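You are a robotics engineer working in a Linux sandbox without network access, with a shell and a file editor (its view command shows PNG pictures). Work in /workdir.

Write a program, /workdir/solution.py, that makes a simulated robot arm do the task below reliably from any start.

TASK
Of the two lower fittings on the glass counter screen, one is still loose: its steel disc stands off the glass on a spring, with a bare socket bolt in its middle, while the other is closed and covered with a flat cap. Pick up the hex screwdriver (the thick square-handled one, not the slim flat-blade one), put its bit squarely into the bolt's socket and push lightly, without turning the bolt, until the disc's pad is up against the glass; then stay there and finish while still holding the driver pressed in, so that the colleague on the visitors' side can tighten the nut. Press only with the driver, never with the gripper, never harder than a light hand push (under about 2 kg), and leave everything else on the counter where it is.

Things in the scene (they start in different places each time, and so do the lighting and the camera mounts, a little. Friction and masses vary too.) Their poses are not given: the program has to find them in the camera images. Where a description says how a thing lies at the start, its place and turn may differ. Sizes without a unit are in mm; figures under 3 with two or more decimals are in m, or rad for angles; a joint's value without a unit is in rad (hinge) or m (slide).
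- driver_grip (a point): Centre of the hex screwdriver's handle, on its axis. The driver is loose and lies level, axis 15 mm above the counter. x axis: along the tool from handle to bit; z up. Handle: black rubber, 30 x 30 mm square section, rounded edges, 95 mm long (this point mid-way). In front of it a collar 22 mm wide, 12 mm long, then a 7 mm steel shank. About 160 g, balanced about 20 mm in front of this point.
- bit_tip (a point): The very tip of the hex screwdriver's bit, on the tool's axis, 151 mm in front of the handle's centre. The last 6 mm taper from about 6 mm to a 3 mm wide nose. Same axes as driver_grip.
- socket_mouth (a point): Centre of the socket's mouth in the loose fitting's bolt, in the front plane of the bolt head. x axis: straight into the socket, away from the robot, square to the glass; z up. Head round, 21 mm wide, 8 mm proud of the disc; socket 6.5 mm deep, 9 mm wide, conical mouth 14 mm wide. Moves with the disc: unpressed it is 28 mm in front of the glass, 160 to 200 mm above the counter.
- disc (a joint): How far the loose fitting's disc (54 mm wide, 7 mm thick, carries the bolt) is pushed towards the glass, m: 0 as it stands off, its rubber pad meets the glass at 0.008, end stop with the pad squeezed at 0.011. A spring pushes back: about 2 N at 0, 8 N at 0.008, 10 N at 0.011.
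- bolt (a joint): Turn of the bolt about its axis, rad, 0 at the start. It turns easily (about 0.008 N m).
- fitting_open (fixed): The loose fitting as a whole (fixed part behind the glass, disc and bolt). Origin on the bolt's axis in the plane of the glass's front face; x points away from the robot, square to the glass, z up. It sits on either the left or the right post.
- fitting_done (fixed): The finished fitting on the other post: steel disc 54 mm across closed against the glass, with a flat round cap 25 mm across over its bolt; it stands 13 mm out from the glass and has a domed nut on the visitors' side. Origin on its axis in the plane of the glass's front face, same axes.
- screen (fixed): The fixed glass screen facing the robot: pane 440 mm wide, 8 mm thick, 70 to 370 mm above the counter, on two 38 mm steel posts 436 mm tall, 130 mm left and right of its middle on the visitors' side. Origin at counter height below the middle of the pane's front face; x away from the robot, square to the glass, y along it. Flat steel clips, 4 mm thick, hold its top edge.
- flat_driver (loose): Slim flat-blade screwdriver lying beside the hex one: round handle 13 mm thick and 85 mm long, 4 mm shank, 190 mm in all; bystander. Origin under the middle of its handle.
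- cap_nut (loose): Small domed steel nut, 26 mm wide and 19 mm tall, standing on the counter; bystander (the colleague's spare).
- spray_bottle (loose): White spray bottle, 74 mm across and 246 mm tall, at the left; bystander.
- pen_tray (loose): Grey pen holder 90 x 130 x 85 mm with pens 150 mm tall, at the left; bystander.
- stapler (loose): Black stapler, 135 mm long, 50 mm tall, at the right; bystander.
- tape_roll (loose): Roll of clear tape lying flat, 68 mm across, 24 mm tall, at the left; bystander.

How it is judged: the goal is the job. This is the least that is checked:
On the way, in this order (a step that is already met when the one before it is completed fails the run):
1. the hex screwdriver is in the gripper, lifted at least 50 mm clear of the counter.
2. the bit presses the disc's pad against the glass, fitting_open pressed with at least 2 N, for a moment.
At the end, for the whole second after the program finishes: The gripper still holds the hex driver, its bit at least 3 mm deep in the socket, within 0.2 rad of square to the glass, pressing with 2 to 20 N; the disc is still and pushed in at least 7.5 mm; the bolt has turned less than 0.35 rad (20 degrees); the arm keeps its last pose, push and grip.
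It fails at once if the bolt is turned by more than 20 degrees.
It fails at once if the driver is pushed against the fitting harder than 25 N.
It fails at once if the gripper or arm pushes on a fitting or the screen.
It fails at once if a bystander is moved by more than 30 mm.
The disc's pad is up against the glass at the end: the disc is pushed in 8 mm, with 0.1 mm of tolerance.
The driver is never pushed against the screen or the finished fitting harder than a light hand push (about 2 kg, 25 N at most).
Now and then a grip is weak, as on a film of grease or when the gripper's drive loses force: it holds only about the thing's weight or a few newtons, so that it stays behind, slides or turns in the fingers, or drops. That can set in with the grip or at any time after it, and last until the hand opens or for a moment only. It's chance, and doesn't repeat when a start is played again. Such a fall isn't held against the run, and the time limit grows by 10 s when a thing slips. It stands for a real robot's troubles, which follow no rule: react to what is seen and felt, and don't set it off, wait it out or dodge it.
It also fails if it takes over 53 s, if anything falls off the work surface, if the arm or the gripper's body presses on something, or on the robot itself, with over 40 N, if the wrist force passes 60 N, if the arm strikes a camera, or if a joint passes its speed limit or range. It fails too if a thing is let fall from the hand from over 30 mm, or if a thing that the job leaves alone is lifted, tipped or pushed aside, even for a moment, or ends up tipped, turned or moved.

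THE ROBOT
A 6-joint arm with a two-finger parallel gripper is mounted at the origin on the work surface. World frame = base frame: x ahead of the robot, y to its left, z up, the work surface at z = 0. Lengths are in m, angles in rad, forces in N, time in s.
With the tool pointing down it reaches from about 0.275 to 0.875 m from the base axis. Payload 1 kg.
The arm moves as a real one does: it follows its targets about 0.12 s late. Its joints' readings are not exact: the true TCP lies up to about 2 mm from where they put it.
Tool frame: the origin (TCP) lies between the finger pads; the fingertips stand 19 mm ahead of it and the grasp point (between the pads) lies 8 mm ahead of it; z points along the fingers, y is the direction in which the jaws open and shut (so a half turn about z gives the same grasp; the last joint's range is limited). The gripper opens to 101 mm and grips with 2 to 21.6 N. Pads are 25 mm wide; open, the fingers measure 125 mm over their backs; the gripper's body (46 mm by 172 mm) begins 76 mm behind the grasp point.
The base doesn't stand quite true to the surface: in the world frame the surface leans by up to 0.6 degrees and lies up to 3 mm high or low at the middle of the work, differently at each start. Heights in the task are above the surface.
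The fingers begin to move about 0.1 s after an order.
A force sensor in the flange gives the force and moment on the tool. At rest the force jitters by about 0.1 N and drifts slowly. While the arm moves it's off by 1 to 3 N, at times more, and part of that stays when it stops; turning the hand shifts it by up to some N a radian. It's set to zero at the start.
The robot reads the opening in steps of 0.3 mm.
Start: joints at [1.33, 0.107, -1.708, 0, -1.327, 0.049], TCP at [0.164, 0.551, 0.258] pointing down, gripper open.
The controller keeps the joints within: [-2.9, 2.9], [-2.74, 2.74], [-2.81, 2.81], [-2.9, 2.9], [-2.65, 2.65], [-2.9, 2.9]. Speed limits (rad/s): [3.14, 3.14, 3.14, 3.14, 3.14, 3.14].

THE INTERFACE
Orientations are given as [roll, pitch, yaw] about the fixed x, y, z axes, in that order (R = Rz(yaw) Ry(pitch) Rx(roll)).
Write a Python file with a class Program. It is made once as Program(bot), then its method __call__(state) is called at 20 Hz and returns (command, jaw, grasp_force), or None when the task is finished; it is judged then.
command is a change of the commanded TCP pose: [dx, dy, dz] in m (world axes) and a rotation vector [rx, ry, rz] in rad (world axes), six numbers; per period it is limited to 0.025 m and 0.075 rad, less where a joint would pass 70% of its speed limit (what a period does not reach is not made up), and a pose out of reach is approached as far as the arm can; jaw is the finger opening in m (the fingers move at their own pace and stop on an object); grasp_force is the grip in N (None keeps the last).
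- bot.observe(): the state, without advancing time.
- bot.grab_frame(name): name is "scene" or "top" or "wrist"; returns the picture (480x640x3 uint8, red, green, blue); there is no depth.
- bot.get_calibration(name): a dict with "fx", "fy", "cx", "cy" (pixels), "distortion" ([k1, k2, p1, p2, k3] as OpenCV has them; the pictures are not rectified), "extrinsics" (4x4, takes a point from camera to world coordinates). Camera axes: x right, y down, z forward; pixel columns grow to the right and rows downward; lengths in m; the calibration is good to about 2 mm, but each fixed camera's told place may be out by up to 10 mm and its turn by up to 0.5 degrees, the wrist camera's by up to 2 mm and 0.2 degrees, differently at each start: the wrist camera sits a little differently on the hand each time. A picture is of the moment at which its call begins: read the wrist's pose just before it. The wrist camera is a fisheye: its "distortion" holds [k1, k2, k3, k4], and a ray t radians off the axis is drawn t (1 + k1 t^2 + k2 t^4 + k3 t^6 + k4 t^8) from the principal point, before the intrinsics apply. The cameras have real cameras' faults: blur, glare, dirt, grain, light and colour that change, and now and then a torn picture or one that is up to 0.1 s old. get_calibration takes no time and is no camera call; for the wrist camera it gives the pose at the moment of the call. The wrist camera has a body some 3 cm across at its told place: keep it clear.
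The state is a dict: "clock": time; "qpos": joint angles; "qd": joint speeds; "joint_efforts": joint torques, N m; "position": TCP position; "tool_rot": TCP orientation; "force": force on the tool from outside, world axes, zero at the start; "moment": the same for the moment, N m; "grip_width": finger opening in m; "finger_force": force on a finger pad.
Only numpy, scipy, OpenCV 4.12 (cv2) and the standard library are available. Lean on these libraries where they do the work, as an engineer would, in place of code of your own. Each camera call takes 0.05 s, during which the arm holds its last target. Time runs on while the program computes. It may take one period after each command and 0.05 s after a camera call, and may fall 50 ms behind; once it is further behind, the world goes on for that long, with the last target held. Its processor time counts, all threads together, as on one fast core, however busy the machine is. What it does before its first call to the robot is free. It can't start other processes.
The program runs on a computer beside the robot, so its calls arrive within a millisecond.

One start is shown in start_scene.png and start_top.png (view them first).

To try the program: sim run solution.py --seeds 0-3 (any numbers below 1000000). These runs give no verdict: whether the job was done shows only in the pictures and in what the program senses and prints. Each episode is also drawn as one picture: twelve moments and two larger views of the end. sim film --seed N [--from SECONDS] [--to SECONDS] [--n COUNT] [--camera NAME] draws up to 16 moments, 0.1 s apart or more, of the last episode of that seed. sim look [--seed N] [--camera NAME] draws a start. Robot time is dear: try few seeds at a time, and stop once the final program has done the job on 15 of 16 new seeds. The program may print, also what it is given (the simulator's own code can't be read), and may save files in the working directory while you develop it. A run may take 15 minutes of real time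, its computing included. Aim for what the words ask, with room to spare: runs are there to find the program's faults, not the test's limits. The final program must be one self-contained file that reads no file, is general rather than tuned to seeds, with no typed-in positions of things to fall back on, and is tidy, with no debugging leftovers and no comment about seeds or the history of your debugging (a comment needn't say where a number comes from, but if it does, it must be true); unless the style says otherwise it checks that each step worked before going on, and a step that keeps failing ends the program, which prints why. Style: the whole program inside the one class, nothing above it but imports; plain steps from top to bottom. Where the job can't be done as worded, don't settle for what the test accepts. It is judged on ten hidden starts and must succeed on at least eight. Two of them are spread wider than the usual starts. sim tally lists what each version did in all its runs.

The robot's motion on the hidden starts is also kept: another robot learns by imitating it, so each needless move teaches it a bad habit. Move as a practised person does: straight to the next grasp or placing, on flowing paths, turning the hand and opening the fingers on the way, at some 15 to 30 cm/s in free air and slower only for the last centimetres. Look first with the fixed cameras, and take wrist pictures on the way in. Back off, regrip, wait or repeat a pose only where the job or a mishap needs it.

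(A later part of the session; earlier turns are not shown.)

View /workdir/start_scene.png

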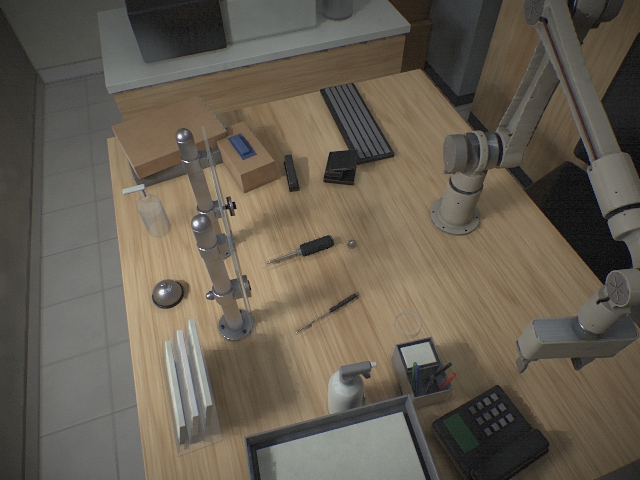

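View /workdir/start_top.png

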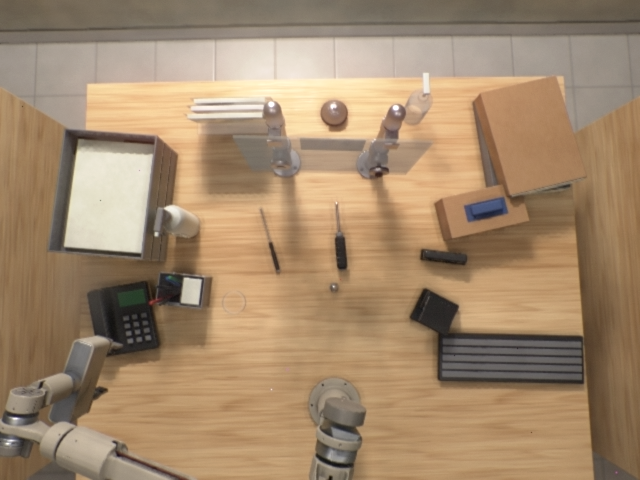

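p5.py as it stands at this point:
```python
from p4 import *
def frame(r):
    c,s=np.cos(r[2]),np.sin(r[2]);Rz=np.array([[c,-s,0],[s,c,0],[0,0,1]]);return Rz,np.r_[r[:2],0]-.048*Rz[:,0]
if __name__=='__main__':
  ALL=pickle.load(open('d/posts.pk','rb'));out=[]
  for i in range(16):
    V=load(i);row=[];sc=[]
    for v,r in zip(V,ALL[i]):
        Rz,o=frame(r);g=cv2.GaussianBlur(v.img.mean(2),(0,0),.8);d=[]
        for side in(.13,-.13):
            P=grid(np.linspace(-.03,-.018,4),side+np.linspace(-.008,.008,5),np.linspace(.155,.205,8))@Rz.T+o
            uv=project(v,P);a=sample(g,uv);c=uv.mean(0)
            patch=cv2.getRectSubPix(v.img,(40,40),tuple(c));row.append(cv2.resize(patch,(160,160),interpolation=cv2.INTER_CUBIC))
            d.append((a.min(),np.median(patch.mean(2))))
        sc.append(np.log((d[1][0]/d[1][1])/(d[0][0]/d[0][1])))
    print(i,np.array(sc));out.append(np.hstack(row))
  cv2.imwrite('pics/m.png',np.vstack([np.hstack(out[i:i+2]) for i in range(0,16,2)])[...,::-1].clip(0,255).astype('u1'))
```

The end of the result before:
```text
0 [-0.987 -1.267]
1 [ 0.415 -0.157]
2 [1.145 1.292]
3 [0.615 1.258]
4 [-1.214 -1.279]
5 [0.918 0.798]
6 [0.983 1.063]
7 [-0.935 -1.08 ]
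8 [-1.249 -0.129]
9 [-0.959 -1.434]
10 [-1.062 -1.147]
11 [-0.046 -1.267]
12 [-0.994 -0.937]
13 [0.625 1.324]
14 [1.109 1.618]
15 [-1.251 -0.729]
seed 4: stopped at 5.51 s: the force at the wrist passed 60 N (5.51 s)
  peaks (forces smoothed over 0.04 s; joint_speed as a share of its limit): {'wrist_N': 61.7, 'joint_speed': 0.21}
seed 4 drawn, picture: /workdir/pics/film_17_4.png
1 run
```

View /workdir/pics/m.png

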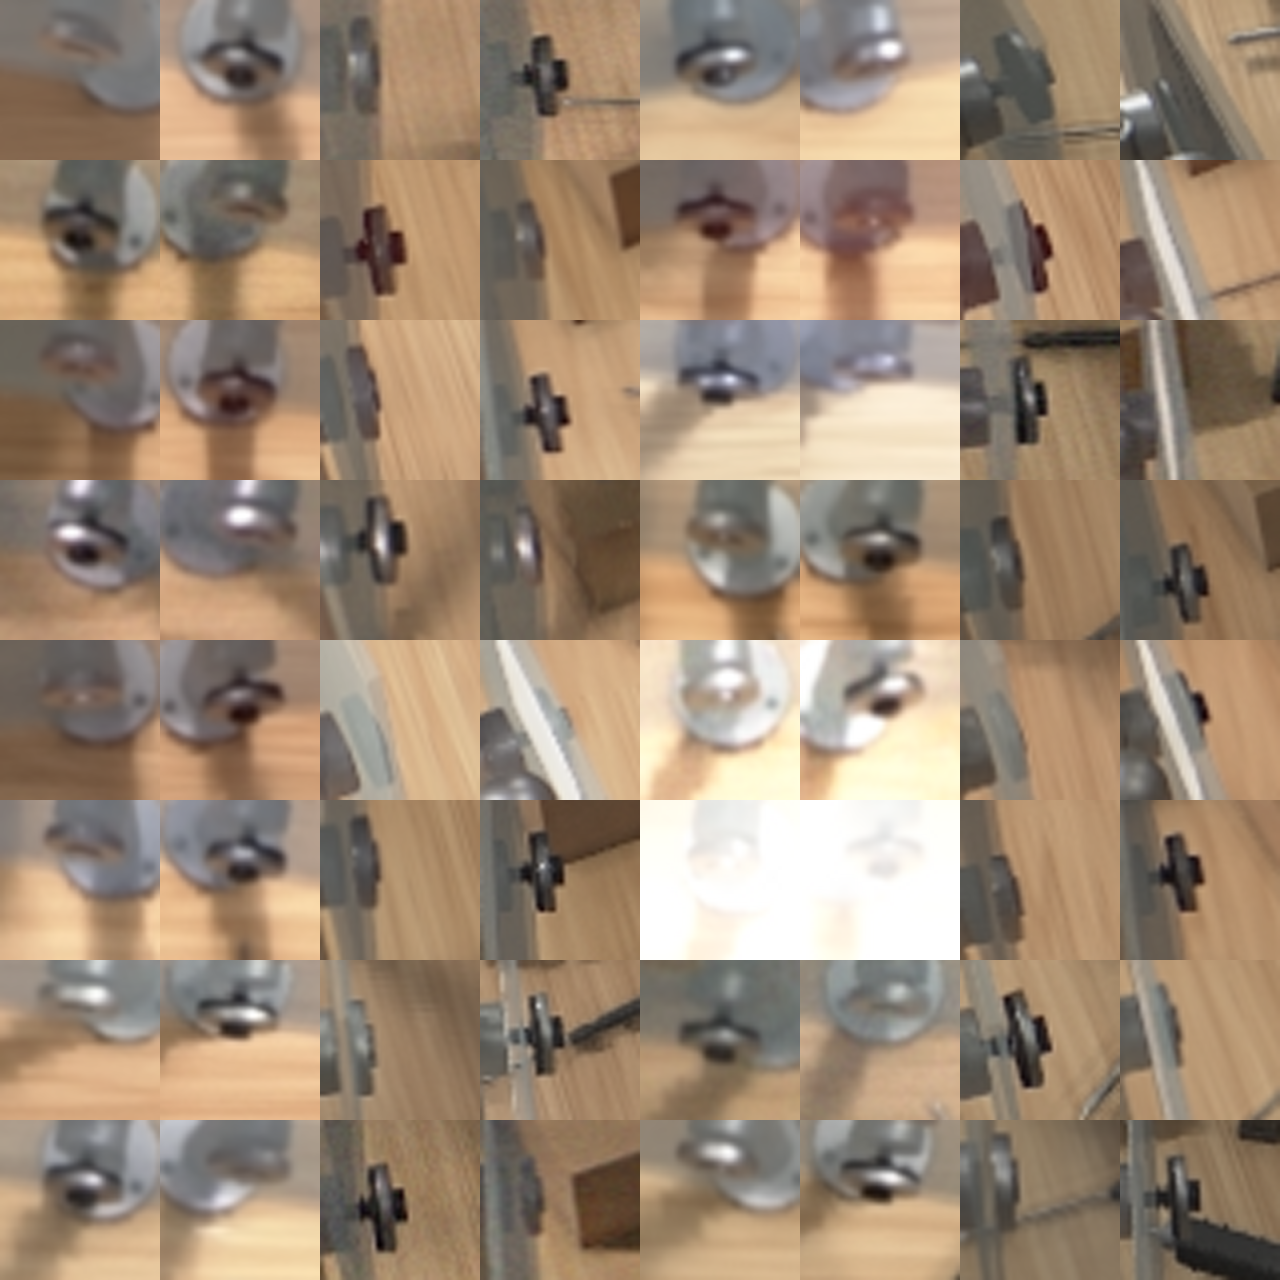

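```bash
cd /workdir; sed -i 's/\.104,\.02\]/.104,.029]/' ex1.py; sim run ex1.py --seeds 4; python3 -c "
import pickle,numpy as np,cv2
from scipy.spatial.transform import Rotation as R
np.set_printoptions(precision=4,suppress=True,linewidth=200)
log,ims=pickle.load(open('d/ex1.pkl','rb'))
for st,p,Q in log[::5]:
  print('%.2f'%st['clock'],st['position'],((p-st['position'])*1e3).round(1),(R.from_matrix(Q)*R.from_euler('xyz',st['tool_rot']).inv()).as_rotvec().round(3),st['force'].round(1),st['qpos'].round(2),round(st['grip_width'],4),round(st['finger_force'],1))
print([(i,t[0]) for i,t in enumerate(ims)])
"
```

```text
seed 4: ran (13.8 s)
  peaks (forces smoothed over 0.04 s; joint_speed as a share of its limit): {'wrist_N': 3.44, 'joint_speed': 0.23}
seed 4 drawn, picture: /workdir/pics/film_18_4.png
1 run
0.00 [0.1622 0.5453 0.25  ] [ 0.4 -0.7 -0.1] [ 0.    -0.001 -0.002] [0. 0. 0.] [ 1.33  0.11 -1.72  0.   -1.33  0.05] 0.1007 0.0
0.25 [0.1658 0.5428 0.2526] [  8.4 -19.8  -5.1] [ 0.006 -0.015 -0.051] [-0.5  0.3  0.5] [ 1.33  0.09 -1.73 -0.   -1.32  0.06] 0.0851 0.0
0.55 [0.1834 0.5144 0.2526] [ 15.8 -38.1 -10.4] [ 0.009 -0.027 -0.095] [-1.8  2.3 -1.1] [ 1.3   0.01 -1.82 -0.03 -1.27  0.13] 0.0603 0.0
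0.80 [0.2118 0.4611 0.2478] [ 21.6 -48.4 -12.8] [ 0.021 -0.037 -0.13 ] [0.3 1.1 0.9] [ 1.24 -0.11 -1.96 -0.08 -1.22  0.25] 0.06 0.0
1.10 [0.2479 0.3938 0.2409] [ 24.7 -54.1 -14.2] [ 0.025 -0.041 -0.146] [-0.4  3.2  0. ] [ 1.15 -0.27 -2.11 -0.15 -1.15  0.39] 0.06 0.0
1.40 [0.2893 0.3146 0.2312] [ 23.2 -49.5 -13. ] [ 0.022 -0.035 -0.132] [-1.7  5.2 -2.8] [ 1.03 -0.43 -2.27 -0.23 -1.09  0.54] 0.06 0.0
1.65 [0.3261 0.2461 0.2242] [ 23.  -49.3 -13.7] [ 0.027 -0.033 -0.132] [-1.8  2.  -1. ] [ 0.89 -0.55 -2.38 -0.29 -1.04  0.64] 0.06 0.0
1.95 [0.3614 0.1813 0.2177] [ 17.  -38.8 -13.4] [ 0.021 -0.019 -0.099] [-0.8  3.4 -0.1] [ 0.73 -0.63 -2.45 -0.34 -0.97  0.71] 0.06 0.0
2.25 [0.3886 0.1276 0.2104] [  7.2 -17.7  -9.7] [ 0.012 -0.001 -0.037] [-0.2  2.4 -2. ] [ 0.58 -0.65 -2.5  -0.37 -0.9   0.76] 0.06 0.0
2.50 [0.3994 0.1111 0.2084] [ -0.1  -7.1 -11.5] [ 0.003  0.013 -0.004] [ 0.2  3.5 -2.1] [ 0.53 -0.65 -2.51 -0.38 -0.87  0.77] 0.06 0.0
2.80 [0.4025 0.1103 0.1971] [ -0.7  -6.3 -28.4] [ 0.002  0.016 -0.   ] [-0.5  4.1 -0.9] [ 0.52 -0.63 -2.52 -0.39 -0.83  0.79] 0.06 0.0
3.10 [0.407  0.1109 0.1645] [ -1.5  -6.9 -36.4] [ 0.001  0.019 -0.001] [-0.1  4.5 -0.5] [ 0.51 -0.57 -2.55 -0.43 -0.74  0.83] 0.06 0.0
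3.45 [0.4087 0.1093 0.1163] [ -0.3  -5.3 -20.6] [0.005 0.011 0.   ] [ 1.3  3.8 -2.9] [ 0.5  -0.47 -2.59 -0.49 -0.62  0.91] 0.06 0.0
3.75 [0.41   0.109  0.0963] [-1.  -5.  -7.3] [0.005 0.011 0.001] [-0.5  4.  -1.9] [ 0.5  -0.42 -2.61 -0.54 -0.56  0.96] 0.06 0.0
4.00 [0.4111 0.1097 0.0965] [-2.1 -5.7 -7.5] [0.003 0.014 0.   ] [-0.4  3.9 -2.2] [ 0.5  -0.42 -2.61 -0.54 -0.56  0.97] 0.06 0.0
4.30 [0.4117 0.1101 0.0972] [ -1.9  -6.3 -10.1] [ 0.002  0.016 -0.   ] [-0.3  4.2 -1.8] [ 0.5  -0.42 -2.61 -0.54 -0.56  0.97] 0.06 0.0
4.60 [0.4142 0.1094 0.0901] [  2.6  -7.  -20.1] [0.002 0.015 0.   ] [-0.5  4.5 -1.9] [ 0.49 -0.39 -2.61 -0.56 -0.53  0.98] 0.06 0.0
4.90 [0.4237 0.1081 0.0699] [  3.4  -7.8 -24.6] [ 0.002  0.017 -0.001] [ 0.7  4.5 -1.3] [ 0.47 -0.31 -2.6  -0.63 -0.46  1.04] 0.06 0.0
5.25 [0.4336 0.1048 0.0409] [  1.6  -6.2 -15.3] [ 0.004  0.012 -0.   ] [ 0.6  4.1 -2.9] [ 0.43 -0.2  -2.59 -0.76 -0.36  1.16] 0.06 0.0
5.55 [0.4383 0.1038 0.0289] [-1.4 -5.5 -7.4] [0.004 0.012 0.   ] [-0.6  3.9 -1.9] [ 0.41 -0.15 -2.59 -0.83 -0.32  1.23] 0.06 0.0
5.80 [0.4392 0.1042 0.0291] [-2.3 -5.9 -7.6] [0.003 0.014 0.   ] [-0.4  4.  -2. ] [ 0.41 -0.15 -2.59 -0.84 -0.32  1.23] 0.06 0.0
6.10 [0.4396 0.1044 0.0294] [-2.7 -6.1 -7.9] [ 0.002  0.015 -0.   ] [-0.1  4.5 -2. ] [ 0.41 -0.15 -2.59 -0.84 -0.32  1.23] 0.06 0.0
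6.35 [0.4395 0.1043 0.0293] [-2.6 -6.  -7.8] [0.002 0.015 0.   ] [-0.4  3.9 -1.8] [ 0.41 -0.15 -2.59 -0.84 -0.32  1.23] 0.0375 0.0
6.60 [0.4393 0.1037 0.0292] [-2.4 -5.4 -7.7] [0.004 0.014 0.001] [ 0.1  3.9 -1.2] [ 0.41 -0.15 -2.59 -0.84 -0.32  1.23] 0.03 21.4
6.85 [0.4393 0.1037 0.0292] [-2.5 -5.4 -6.8] [0.004 0.014 0.001] [ 0.2  3.7 -1.4] [ 0.41 -0.15 -2.59 -0.84 -0.32  1.23] 0.03 21.4
7.15 [0.4349 0.1013 0.0325] [-1.2 -3.  14.3] [0.007 0.006 0.005] [-0.2  3.3 -4.1] [ 0.42 -0.17 -2.59 -0.79 -0.34  1.18] 0.03 21.4
7.45 [0.4306 0.1012 0.064 ] [-1.4 -2.9 18.9] [0.006 0.006 0.005] [-0.7  3.8 -3.8] [ 0.44 -0.27 -2.58 -0.63 -0.44  1.02] 0.03 21.4
7.70 [0.4275 0.102  0.0968] [-0.6 -3.8  4.7] [0.004 0.01  0.004] [ 0.5  4.4 -2.6] [ 0.45 -0.37 -2.57 -0.52 -0.53  0.92] 0.03 21.4
8.05 [0.4271 0.0999 0.109 ] [ -1.5 -13.1  -1.7] [ 0.005  0.01  -0.002] [-0.   3.5 -3.2] [ 0.45 -0.4  -2.57 -0.49 -0.56  0.88] 0.03 21.4
8.35 [0.4271 0.083  0.1206] [ -4.9 -25.1   1.2] [ 0.002  0.015 -0.008] [ 0.2  6.6 -3.8] [ 0.4  -0.45 -2.57 -0.44 -0.58  0.78] 0.03 21.4
8.65 [0.4227 0.0506 0.1362] [ -4.7 -30.    4.5] [ 0.003  0.013 -0.009] [ 0.   4.3 -3.6] [ 0.31 -0.53 -2.58 -0.35 -0.63  0.63] 0.03 21.4
8.95 [0.4161 0.0123 0.1525] [ -2.5 -29.2   7.2] [ 0.005  0.007 -0.009] [ 0.3  4.9 -3.6] [ 0.2  -0.6  -2.58 -0.25 -0.67  0.45] 0.03 21.4
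9.30 [ 0.4124 -0.0279  0.1739] [ -2.  -17.8   0.3] [ 0.006  0.011 -0.003] [-0.   2.5 -2.5] [ 0.07 -0.66 -2.56 -0.15 -0.72  0.27] 0.03 21.4
9.60 [ 0.4107 -0.047   0.1845] [ -1.7 -10.2  -4.5] [ 0.004  0.013 -0.001] [ 0.3  5.  -3. ] [-0.   -0.67 -2.54 -0.09 -0.75  0.17] 0.03 21.4
9.85 [ 0.4108 -0.0514  0.1871] [-1.7 -5.8 -7.1] [0.004 0.013 0.   ] [ 0.   4.  -3.3] [-0.02 -0.68 -2.54 -0.08 -0.75  0.15] 0.03 21.4
10.10 [ 0.411  -0.0513  0.1874] [-1.9 -5.9 -7.4] [ 0.004  0.014 -0.   ] [ 0.1  4.6 -3.3] [-0.02 -0.68 -2.54 -0.08 -0.75  0.15] 0.03 21.4
10.40 [ 0.4117 -0.0515  0.1875] [ 1.  -6.2 -7.5] [0.004 0.014 0.   ] [-0.3  5.  -3.1] [-0.02 -0.67 -2.54 -0.08 -0.75  0.15] 0.03 21.4
10.70 [ 0.4176 -0.0523  0.1873] [ 4.3 -6.5 -7.3] [0.004 0.014 0.   ] [-0.3  4.3 -3.2] [-0.02 -0.65 -2.52 -0.08 -0.74  0.15] 0.03 21.4
11.00 [ 0.4282 -0.0535  0.1872] [ 5.7 -6.8 -7.2] [0.003 0.013 0.   ] [-0.   4.9 -3.2] [-0.02 -0.61 -2.5  -0.08 -0.72  0.15] 0.03 21.4
11.30 [ 0.441  -0.0553  0.1874] [ 4.8 -6.5 -7.4] [0.004 0.013 0.   ] [-1.2  4.4 -3. ] [-0.03 -0.56 -2.47 -0.08 -0.7   0.14] 0.03 21.4
11.60 [ 0.4532 -0.0568  0.1875] [ 1.7 -6.2 -7.5] [0.004 0.014 0.   ] [ 0.2  4.3 -3.4] [-0.03 -0.51 -2.45 -0.08 -0.68  0.14] 0.03 21.4
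11.85 [ 0.4591 -0.0575  0.1875] [-0.4 -5.9 -7.5] [0.004 0.014 0.   ] [-0.2  4.2 -2.7] [-0.03 -0.49 -2.43 -0.08 -0.67  0.14] 0.03 21.4
12.15 [ 0.4607 -0.0577  0.1874] [-2.1 -5.7 -7.4] [0.004 0.014 0.   ] [-0.3  4.2 -3.2] [-0.04 -0.49 -2.43 -0.08 -0.67  0.14] 0.03 21.4
12.40 [ 0.4607 -0.0577  0.1875] [-2.1 -5.7 -7.5] [0.004 0.014 0.   ] [-0.1  4.3 -3. ] [-0.04 -0.49 -2.43 -0.08 -0.67  0.14] 0.03 21.4
[(0, 'fly'), (1, 'fly'), (2, 'fly'), (3, 'fly'), (4, 'fly'), (5, 'desc'), (6, 'desc'), (7, 'desc'), (8, 'desc'), (9, 'desc'), (10, 'hover'), (11, 'desc2'), (12, 'desc2'), (13, 'desc2'), (14, 'desc2'), (15, 'desc2'), (16, 'at'), (17, 'closed'), (18, 'lift'), (19, 'lift'), (20, 'carry'), (21, 'carry'), (22, 'carry'), (23, 'carry'), (24, 'carry'), (25, 'carry'), (26, 'carry'), (27, 'stand'), (28, 'appr'), (29, 'appr'), (30, 'appr'), (31, 'appr'), (32, 'appr'), (33, 'near')]
```

```bash
cd /workdir; python3 -c "
import pickle,numpy as np,cv2
log,ims=pickle.load(open('d/ex1.pkl','rb'))
t=[ims[i][3][...,::-1] for i in (3,6,10,17,27,33)]
cv2.imwrite('pics/m.png',np.vstack([np.hstack(t[i:i+3]) for i in range(0,6,3)]))
z=lambda a,k:cv2.resize(a,None,fx=k,fy=k,interpolation=cv2.INTER_CUBIC)
t=[z(ims[i][3][70:330,230:370,::-1],4) for i in (17,27,33)]
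cv2.imwrite('pics/m2.png',np.hstack(t))
"
```

View /workdir/pics/m.png

View /workdir/pics/m2.png

View /workdir/pics/film_18_4.png

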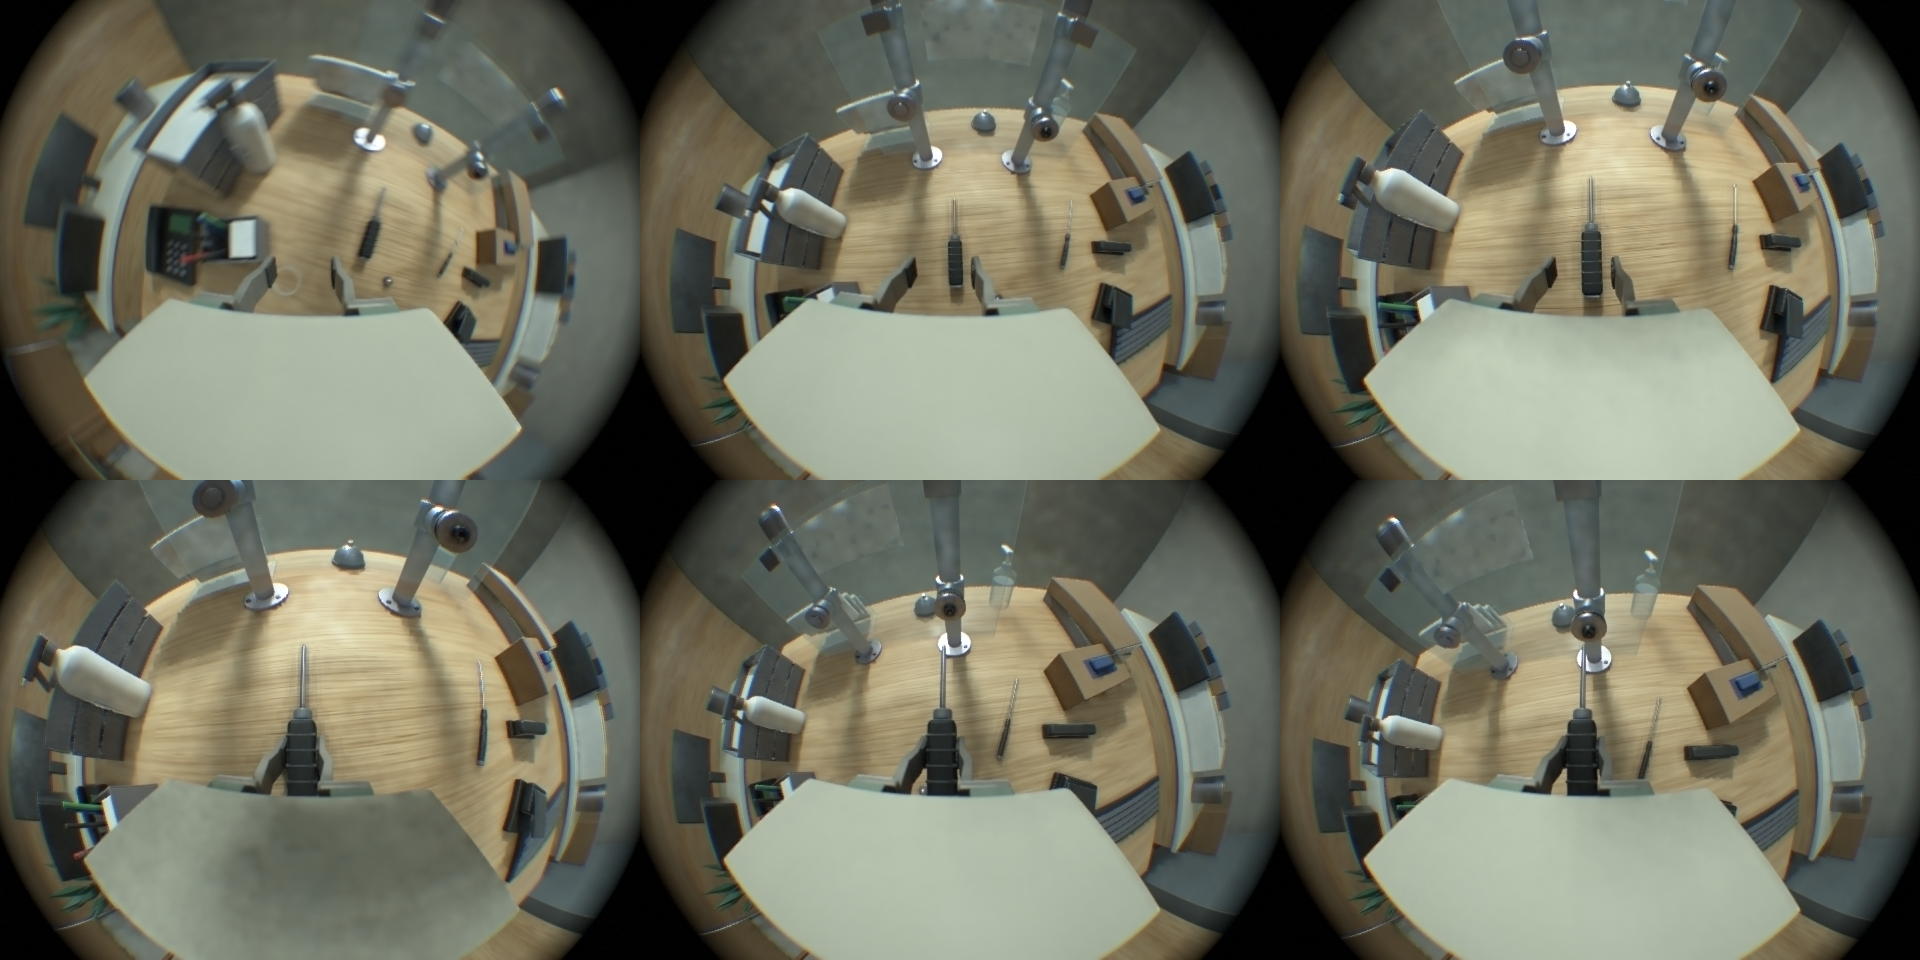

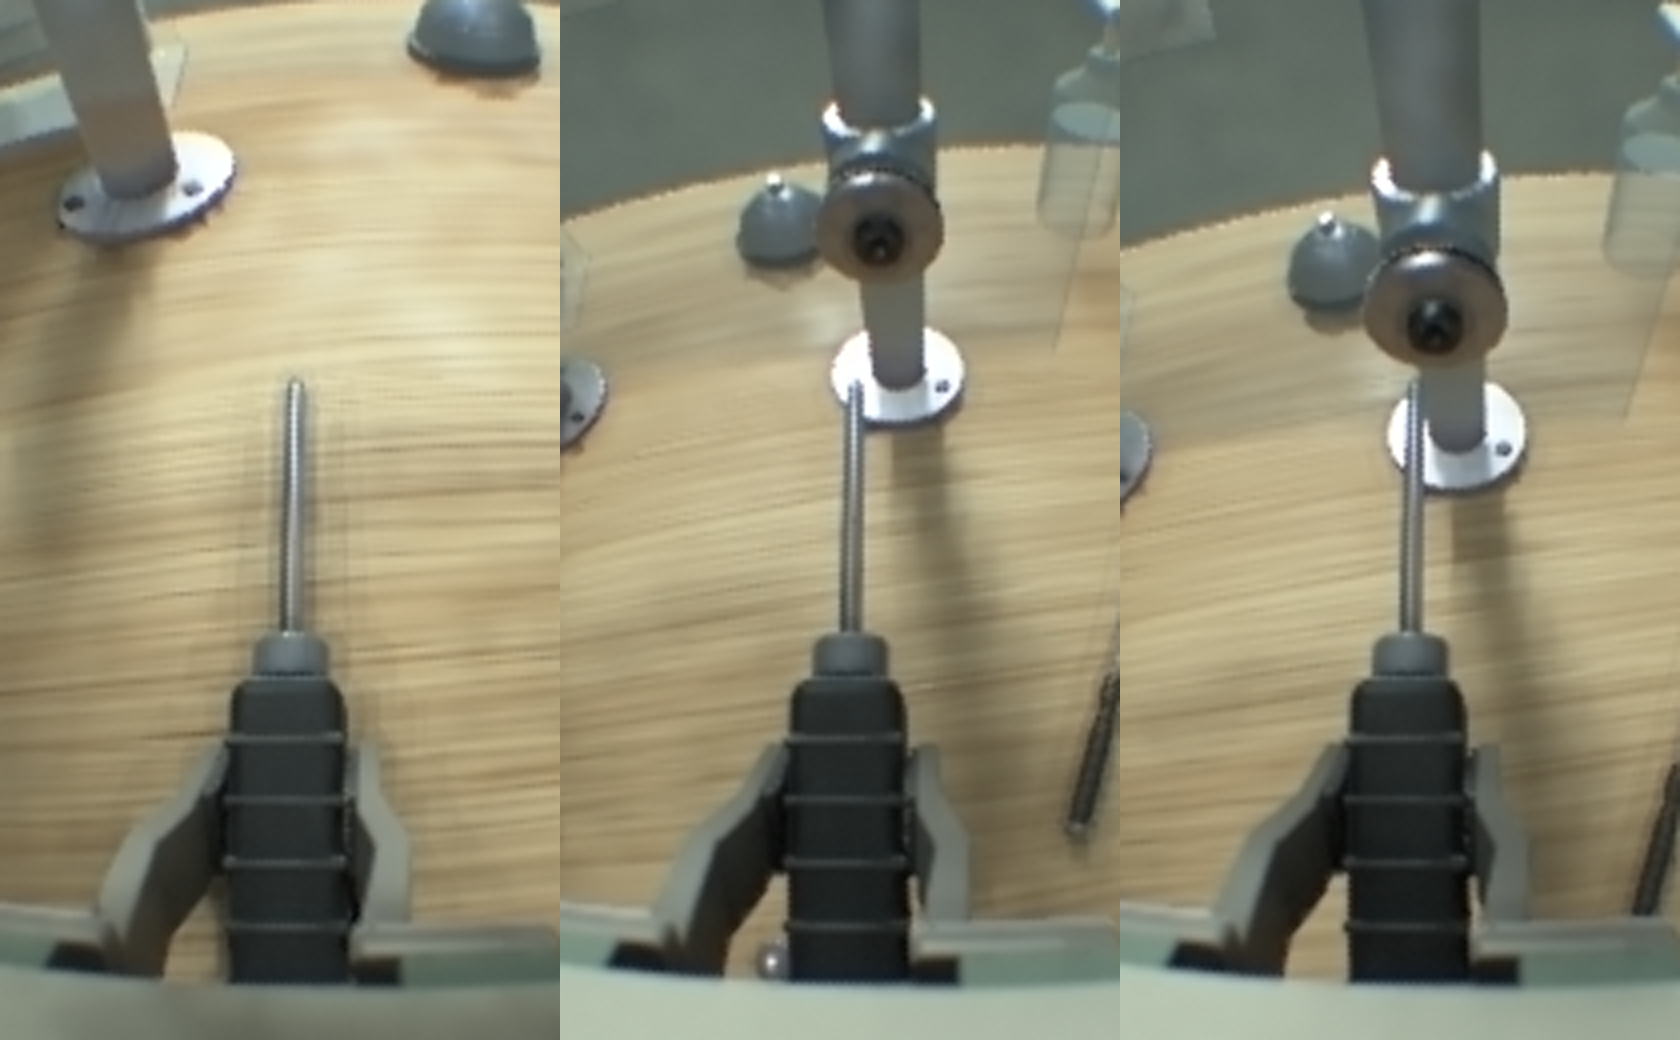

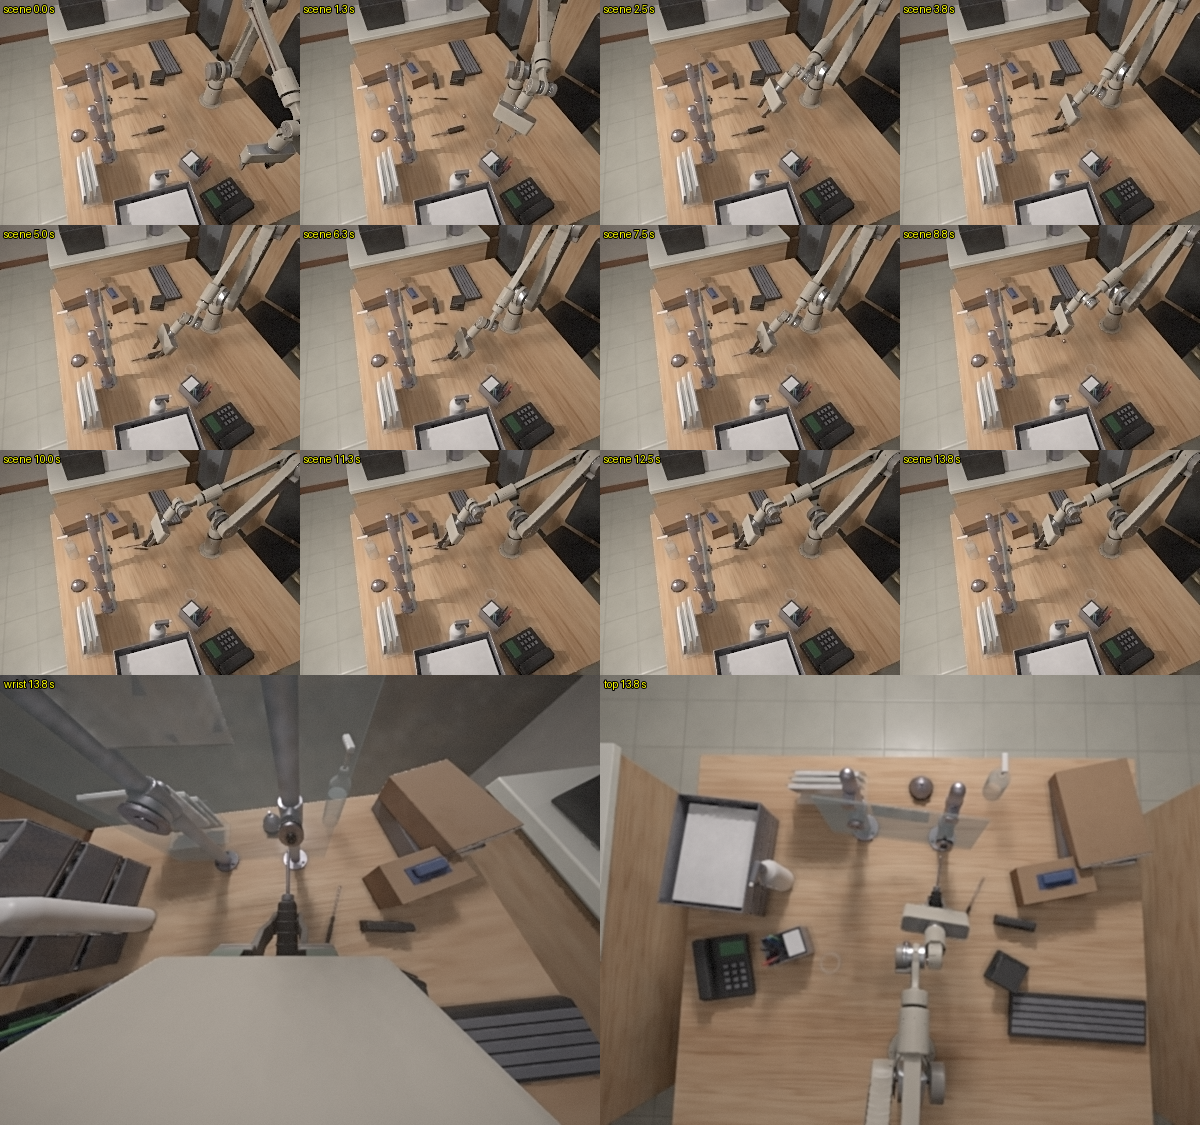

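```bash
cd /workdir; cat > kin.py <<'E'
import pickle,numpy as np
from scipy.spatial.transform import Rotation as R
from scipy.optimize import least_squares
np.set_printoptions(precision=4,suppress=True,linewidth=200)
def chain(q,sg):
    r=[R.from_euler('z',q[0])]
    for ax,s,a in zip('yyzyz',sg,q[1:]): r.append(r[-1]*R.from_euler(ax,s*a))
    return r
if __name__=='__main__':
  log,ims=pickle.load(open('d/ex1.pkl','rb'))
  Q=np.array([l[0]['qpos'] for l in log]);P=np.array([l[0]['position'] for l in log]);O=R.from_euler('xyz',[l[0]['tool_rot'] for l in log])
  import itertools
  best=[]
  for sg in itertools.product((1,-1),repeat=5):
    e=R.concatenate([chain(q,sg)[-1].inv()*o for q,o in zip(Q[::20],O[::20])])
    best.append(((e*e[0].inv()).magnitude().max(),sg,e[0].as_rotvec()))
  best.sort(key=lambda a:a[0]);print(best[:3]);sg=best[0][1]
  A=[]
  for q in Q:
    r=[x.as_matrix() for x in chain(q,sg)]
    A.append(np.c_[[0,0,1],r[0][:,0],r[0][:,1],r[1][:,0],r[1][:,2],r[2][:,0],r[2][:,2],r[3][:,1],r[4][:,0],r[4][:,2]])
  A=np.vstack(A);x=np.linalg.lstsq(A,P.ravel(),rcond=None)[0];print(x,np.abs(A@x-P.ravel()).max())
E
python3 kin.py
```

```text
[(np.float64(8.82855144522106e-16), (1, -1, 1, -1, 1), array([ 0.    , -0.    ,  3.1416])), (np.float64(0.7853798867489418), (1, 1, 1, 1, 1), array([-0.2889,  0.0222,  3.1282])), (np.float64(1.0131216923436883), (1, 1, -1, 1, -1), array([ 0.2809,  0.    , -3.0302]))]
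[ 0.2654  0.      0.0127 -0.      0.4095  0.      0.5468 -0.0409  0.      0.2831] 8.326672684688674e-16
```

```bash
cd /workdir; cat > p6.py <<'E'
from p5 import *
def cyl(v,xy,r,h):
    b=np.c_[xy,np.zeros(len(xy))][:,None].astype('f4');up=np.array([0,0,1],'f4')
    ray=(b-v.p.astype('f4'))*[1,1,0];ray/=np.linalg.norm(ray,axis=-1,keepdims=True)
    side=np.cross(ray,up);z=np.linspace(.01,h,7)[:,None];a=np.linspace(0,np.pi,9)[:,None]
    P=np.concatenate([b+up*z+r*side,b+up*z-r*side,b+r*(np.cos(a)*side-np.sin(a)*ray)],1)
    T=np.concatenate([0*b+up+0*z,0*b+up+0*z,np.sin(a)*side+np.cos(a)*ray],1)
    return P,T
if __name__=='__main__':
  out=[];xs=np.arange(.3,.7,.005);ys=np.arange(.2,.55,.005)
  for i in range(16):
    V=load(i);M=[]
    for v in V:
        v.g=grads(v);xy=grid(xs,ys);m=escore(v,*cyl(v,xy,.037,.14)).mean(1)
        c=sample(v.img,project(v,np.c_[xy,0*xy[:,0]][:,None]+grid([-.015,.015],[-.015,.015],[.05,.09,.13])))
        w=(c[...,2]/np.median(v.img[...,0])).clip(0,.8).mean(1)
        M.append((m*w).reshape(len(xs),len(ys)))
    tot=sum(ndimage.maximum_filter(m,5) for m in M)+.2*sum(M);k=np.unravel_index(tot.argmax(),tot.shape)
    b=np.array([xs[k[0]],ys[k[1]]]);print(i,b,tot.max())
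    X=np.arange(.65,.2,-.002);Y=np.arange(.55,.15,-.002)
    for v in V:
        o=sample(v.img,project(v,grid(X,Y,[0]).reshape(len(X),len(Y),3))).astype('u1')[...,::-1].copy()
        cv2.circle(o,(int((.55-b[1])/.002),int((.65-b[0])/.002)),18,(0,0,255))
        for g in (.3,.4,.5): cv2.line(o,(int((.55-g)/.002),0),(int((.55-g)/.002),300),(0,255,0));cv2.line(o,(0,int((.65-g)/.002)),(300,int((.65-g)/.002)),(0,255,0))
        out.append(o)
  cv2.imwrite('pics/m.png',np.vstack([np.hstack(out[i:i+8]) for i in range(0,32,8)]))
E
python3 p6.py
```

View /workdir/pics/m.png

```text
0 [0.53 0.4 ] 0.7775493047006532
1 [0.51 0.44] 0.6955045591526472
2 [0.55  0.405] 0.7408607755485141
3 [0.53  0.375] 0.7374762412780997
4 [0.54 0.43] 0.7408785258016317
5 [0.525 0.385] 0.9525215487085209
6 [0.545 0.4  ] 0.7145138341520954
7 [0.495 0.405] 0.7193906742295839
8 [0.49 0.38] 0.8704528574685145
9 [0.555 0.435] 0.6373094215118041
10 [0.47  0.425] 0.8694500186899918
11 [0.525 0.36 ] 0.6178161131772288
12 [0.535 0.395] 0.8174886428512197
13 [0.635 0.38 ] 0.7084337187592233
14 [0.51 0.44] 0.8690193375085065
15 [0.505 0.44 ] 0.6584492506506782
```

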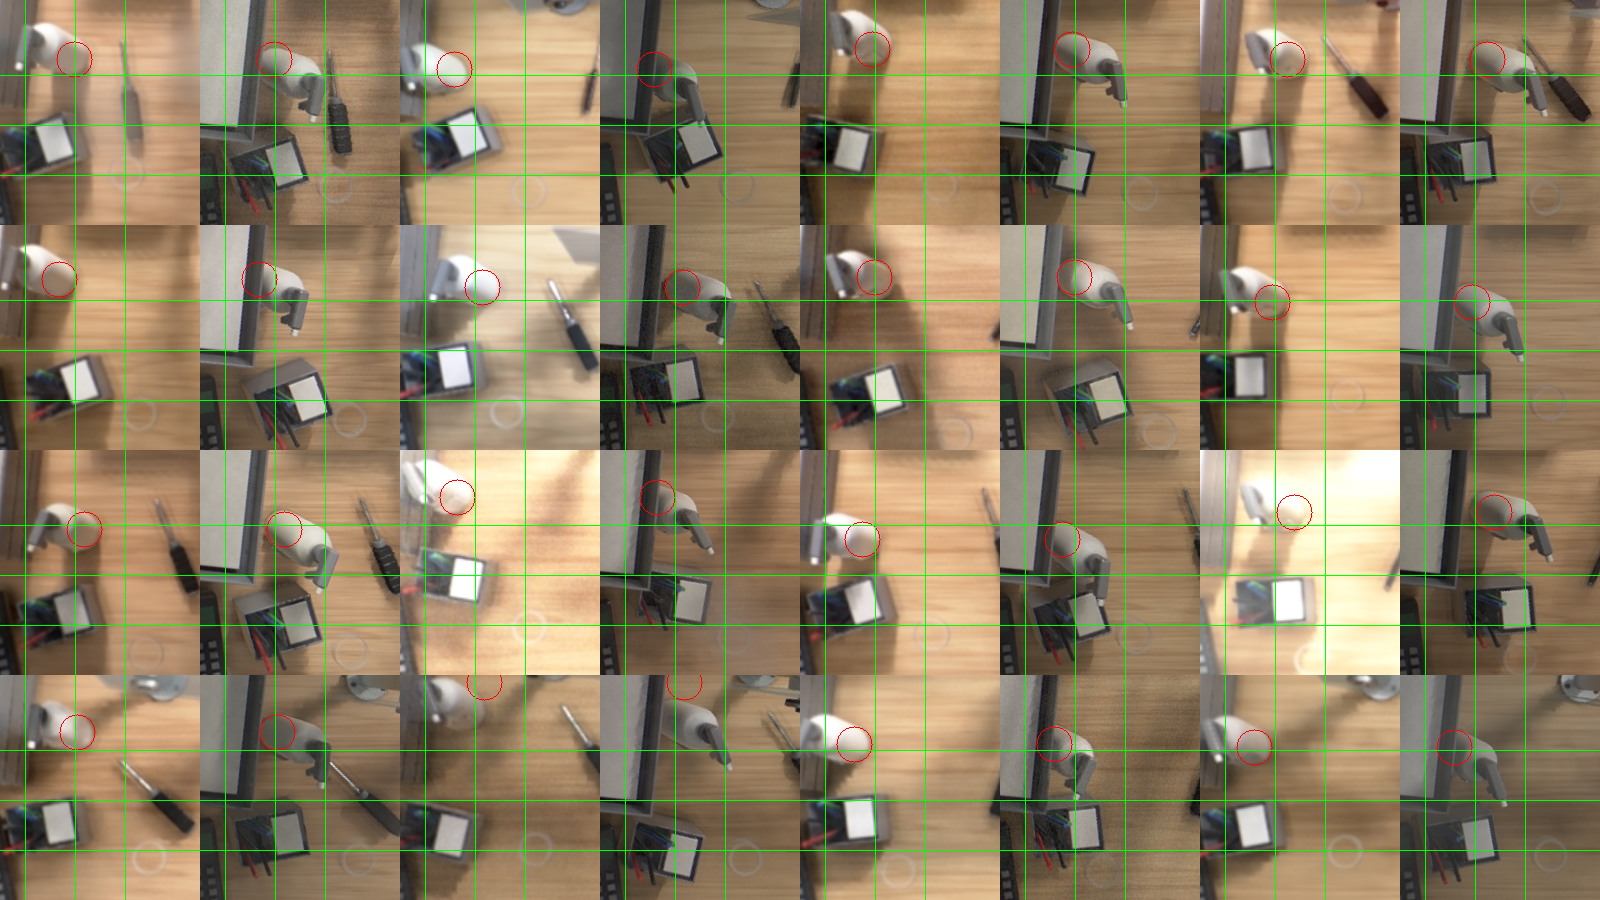

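```bash
cd /workdir; cat > p7.py <<'E'
from p5 import *
log,ims=pickle.load(open('d/ex1.pkl','rb'))
W=[mkview(i[3],i[2],True) for i in ims]
out=[]
for k in (5,7,9,10,13,16,17):
    X=np.arange(.59,.35,-.00025);Y=np.arange(.14,.07,-.00025)
    o=sample(W[k].img,project(W[k],grid(X,Y,[.03]).reshape(len(X),len(Y),3)));out.append(255*(o/255)**.7)
cv2.imwrite('pics/m.png',np.hstack(out)[...,::-1].astype('u1'))
out=[]
a=-.125;n=np.array([np.cos(a),np.sin(a),0]);l=np.array([-n[1],n[0],0]);m=np.array([.71,.036,.18])-.076*n-.13*l
for k in (4,6,8,10,13,17,19,22,25,27,30,33):
    c=project(W[k],m[None])[0];print(k,c)
    out.append(cv2.resize(cv2.getRectSubPix(W[k].img,(64,64),tuple(c.round()+.5)),None,fx=6,fy=6,interpolation=cv2.INTER_CUBIC))
cv2.imwrite('pics/m2.png',(255*(np.vstack([np.hstack(out[i:i+4]) for i in (0,4,8)]).clip(0,255)/255)**.7)[...,::-1].astype('u1'))
E
python3 p7.py
```

View /workdir/pics/m.png

View /workdir/pics/m2.png

```text
4 [429.626 144.652]
6 [411.61 134.86]
8 [429.872 109.814]
10 [440.854  89.86 ]
13 [453.865  78.262]
17 [474.234  55.796]
19 [442.111  93.994]
22 [412.128 103.951]
25 [337.231 116.83 ]
27 [311.413 129.035]
30 [310.779 139.437]
33 [310.211 151.852]
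```

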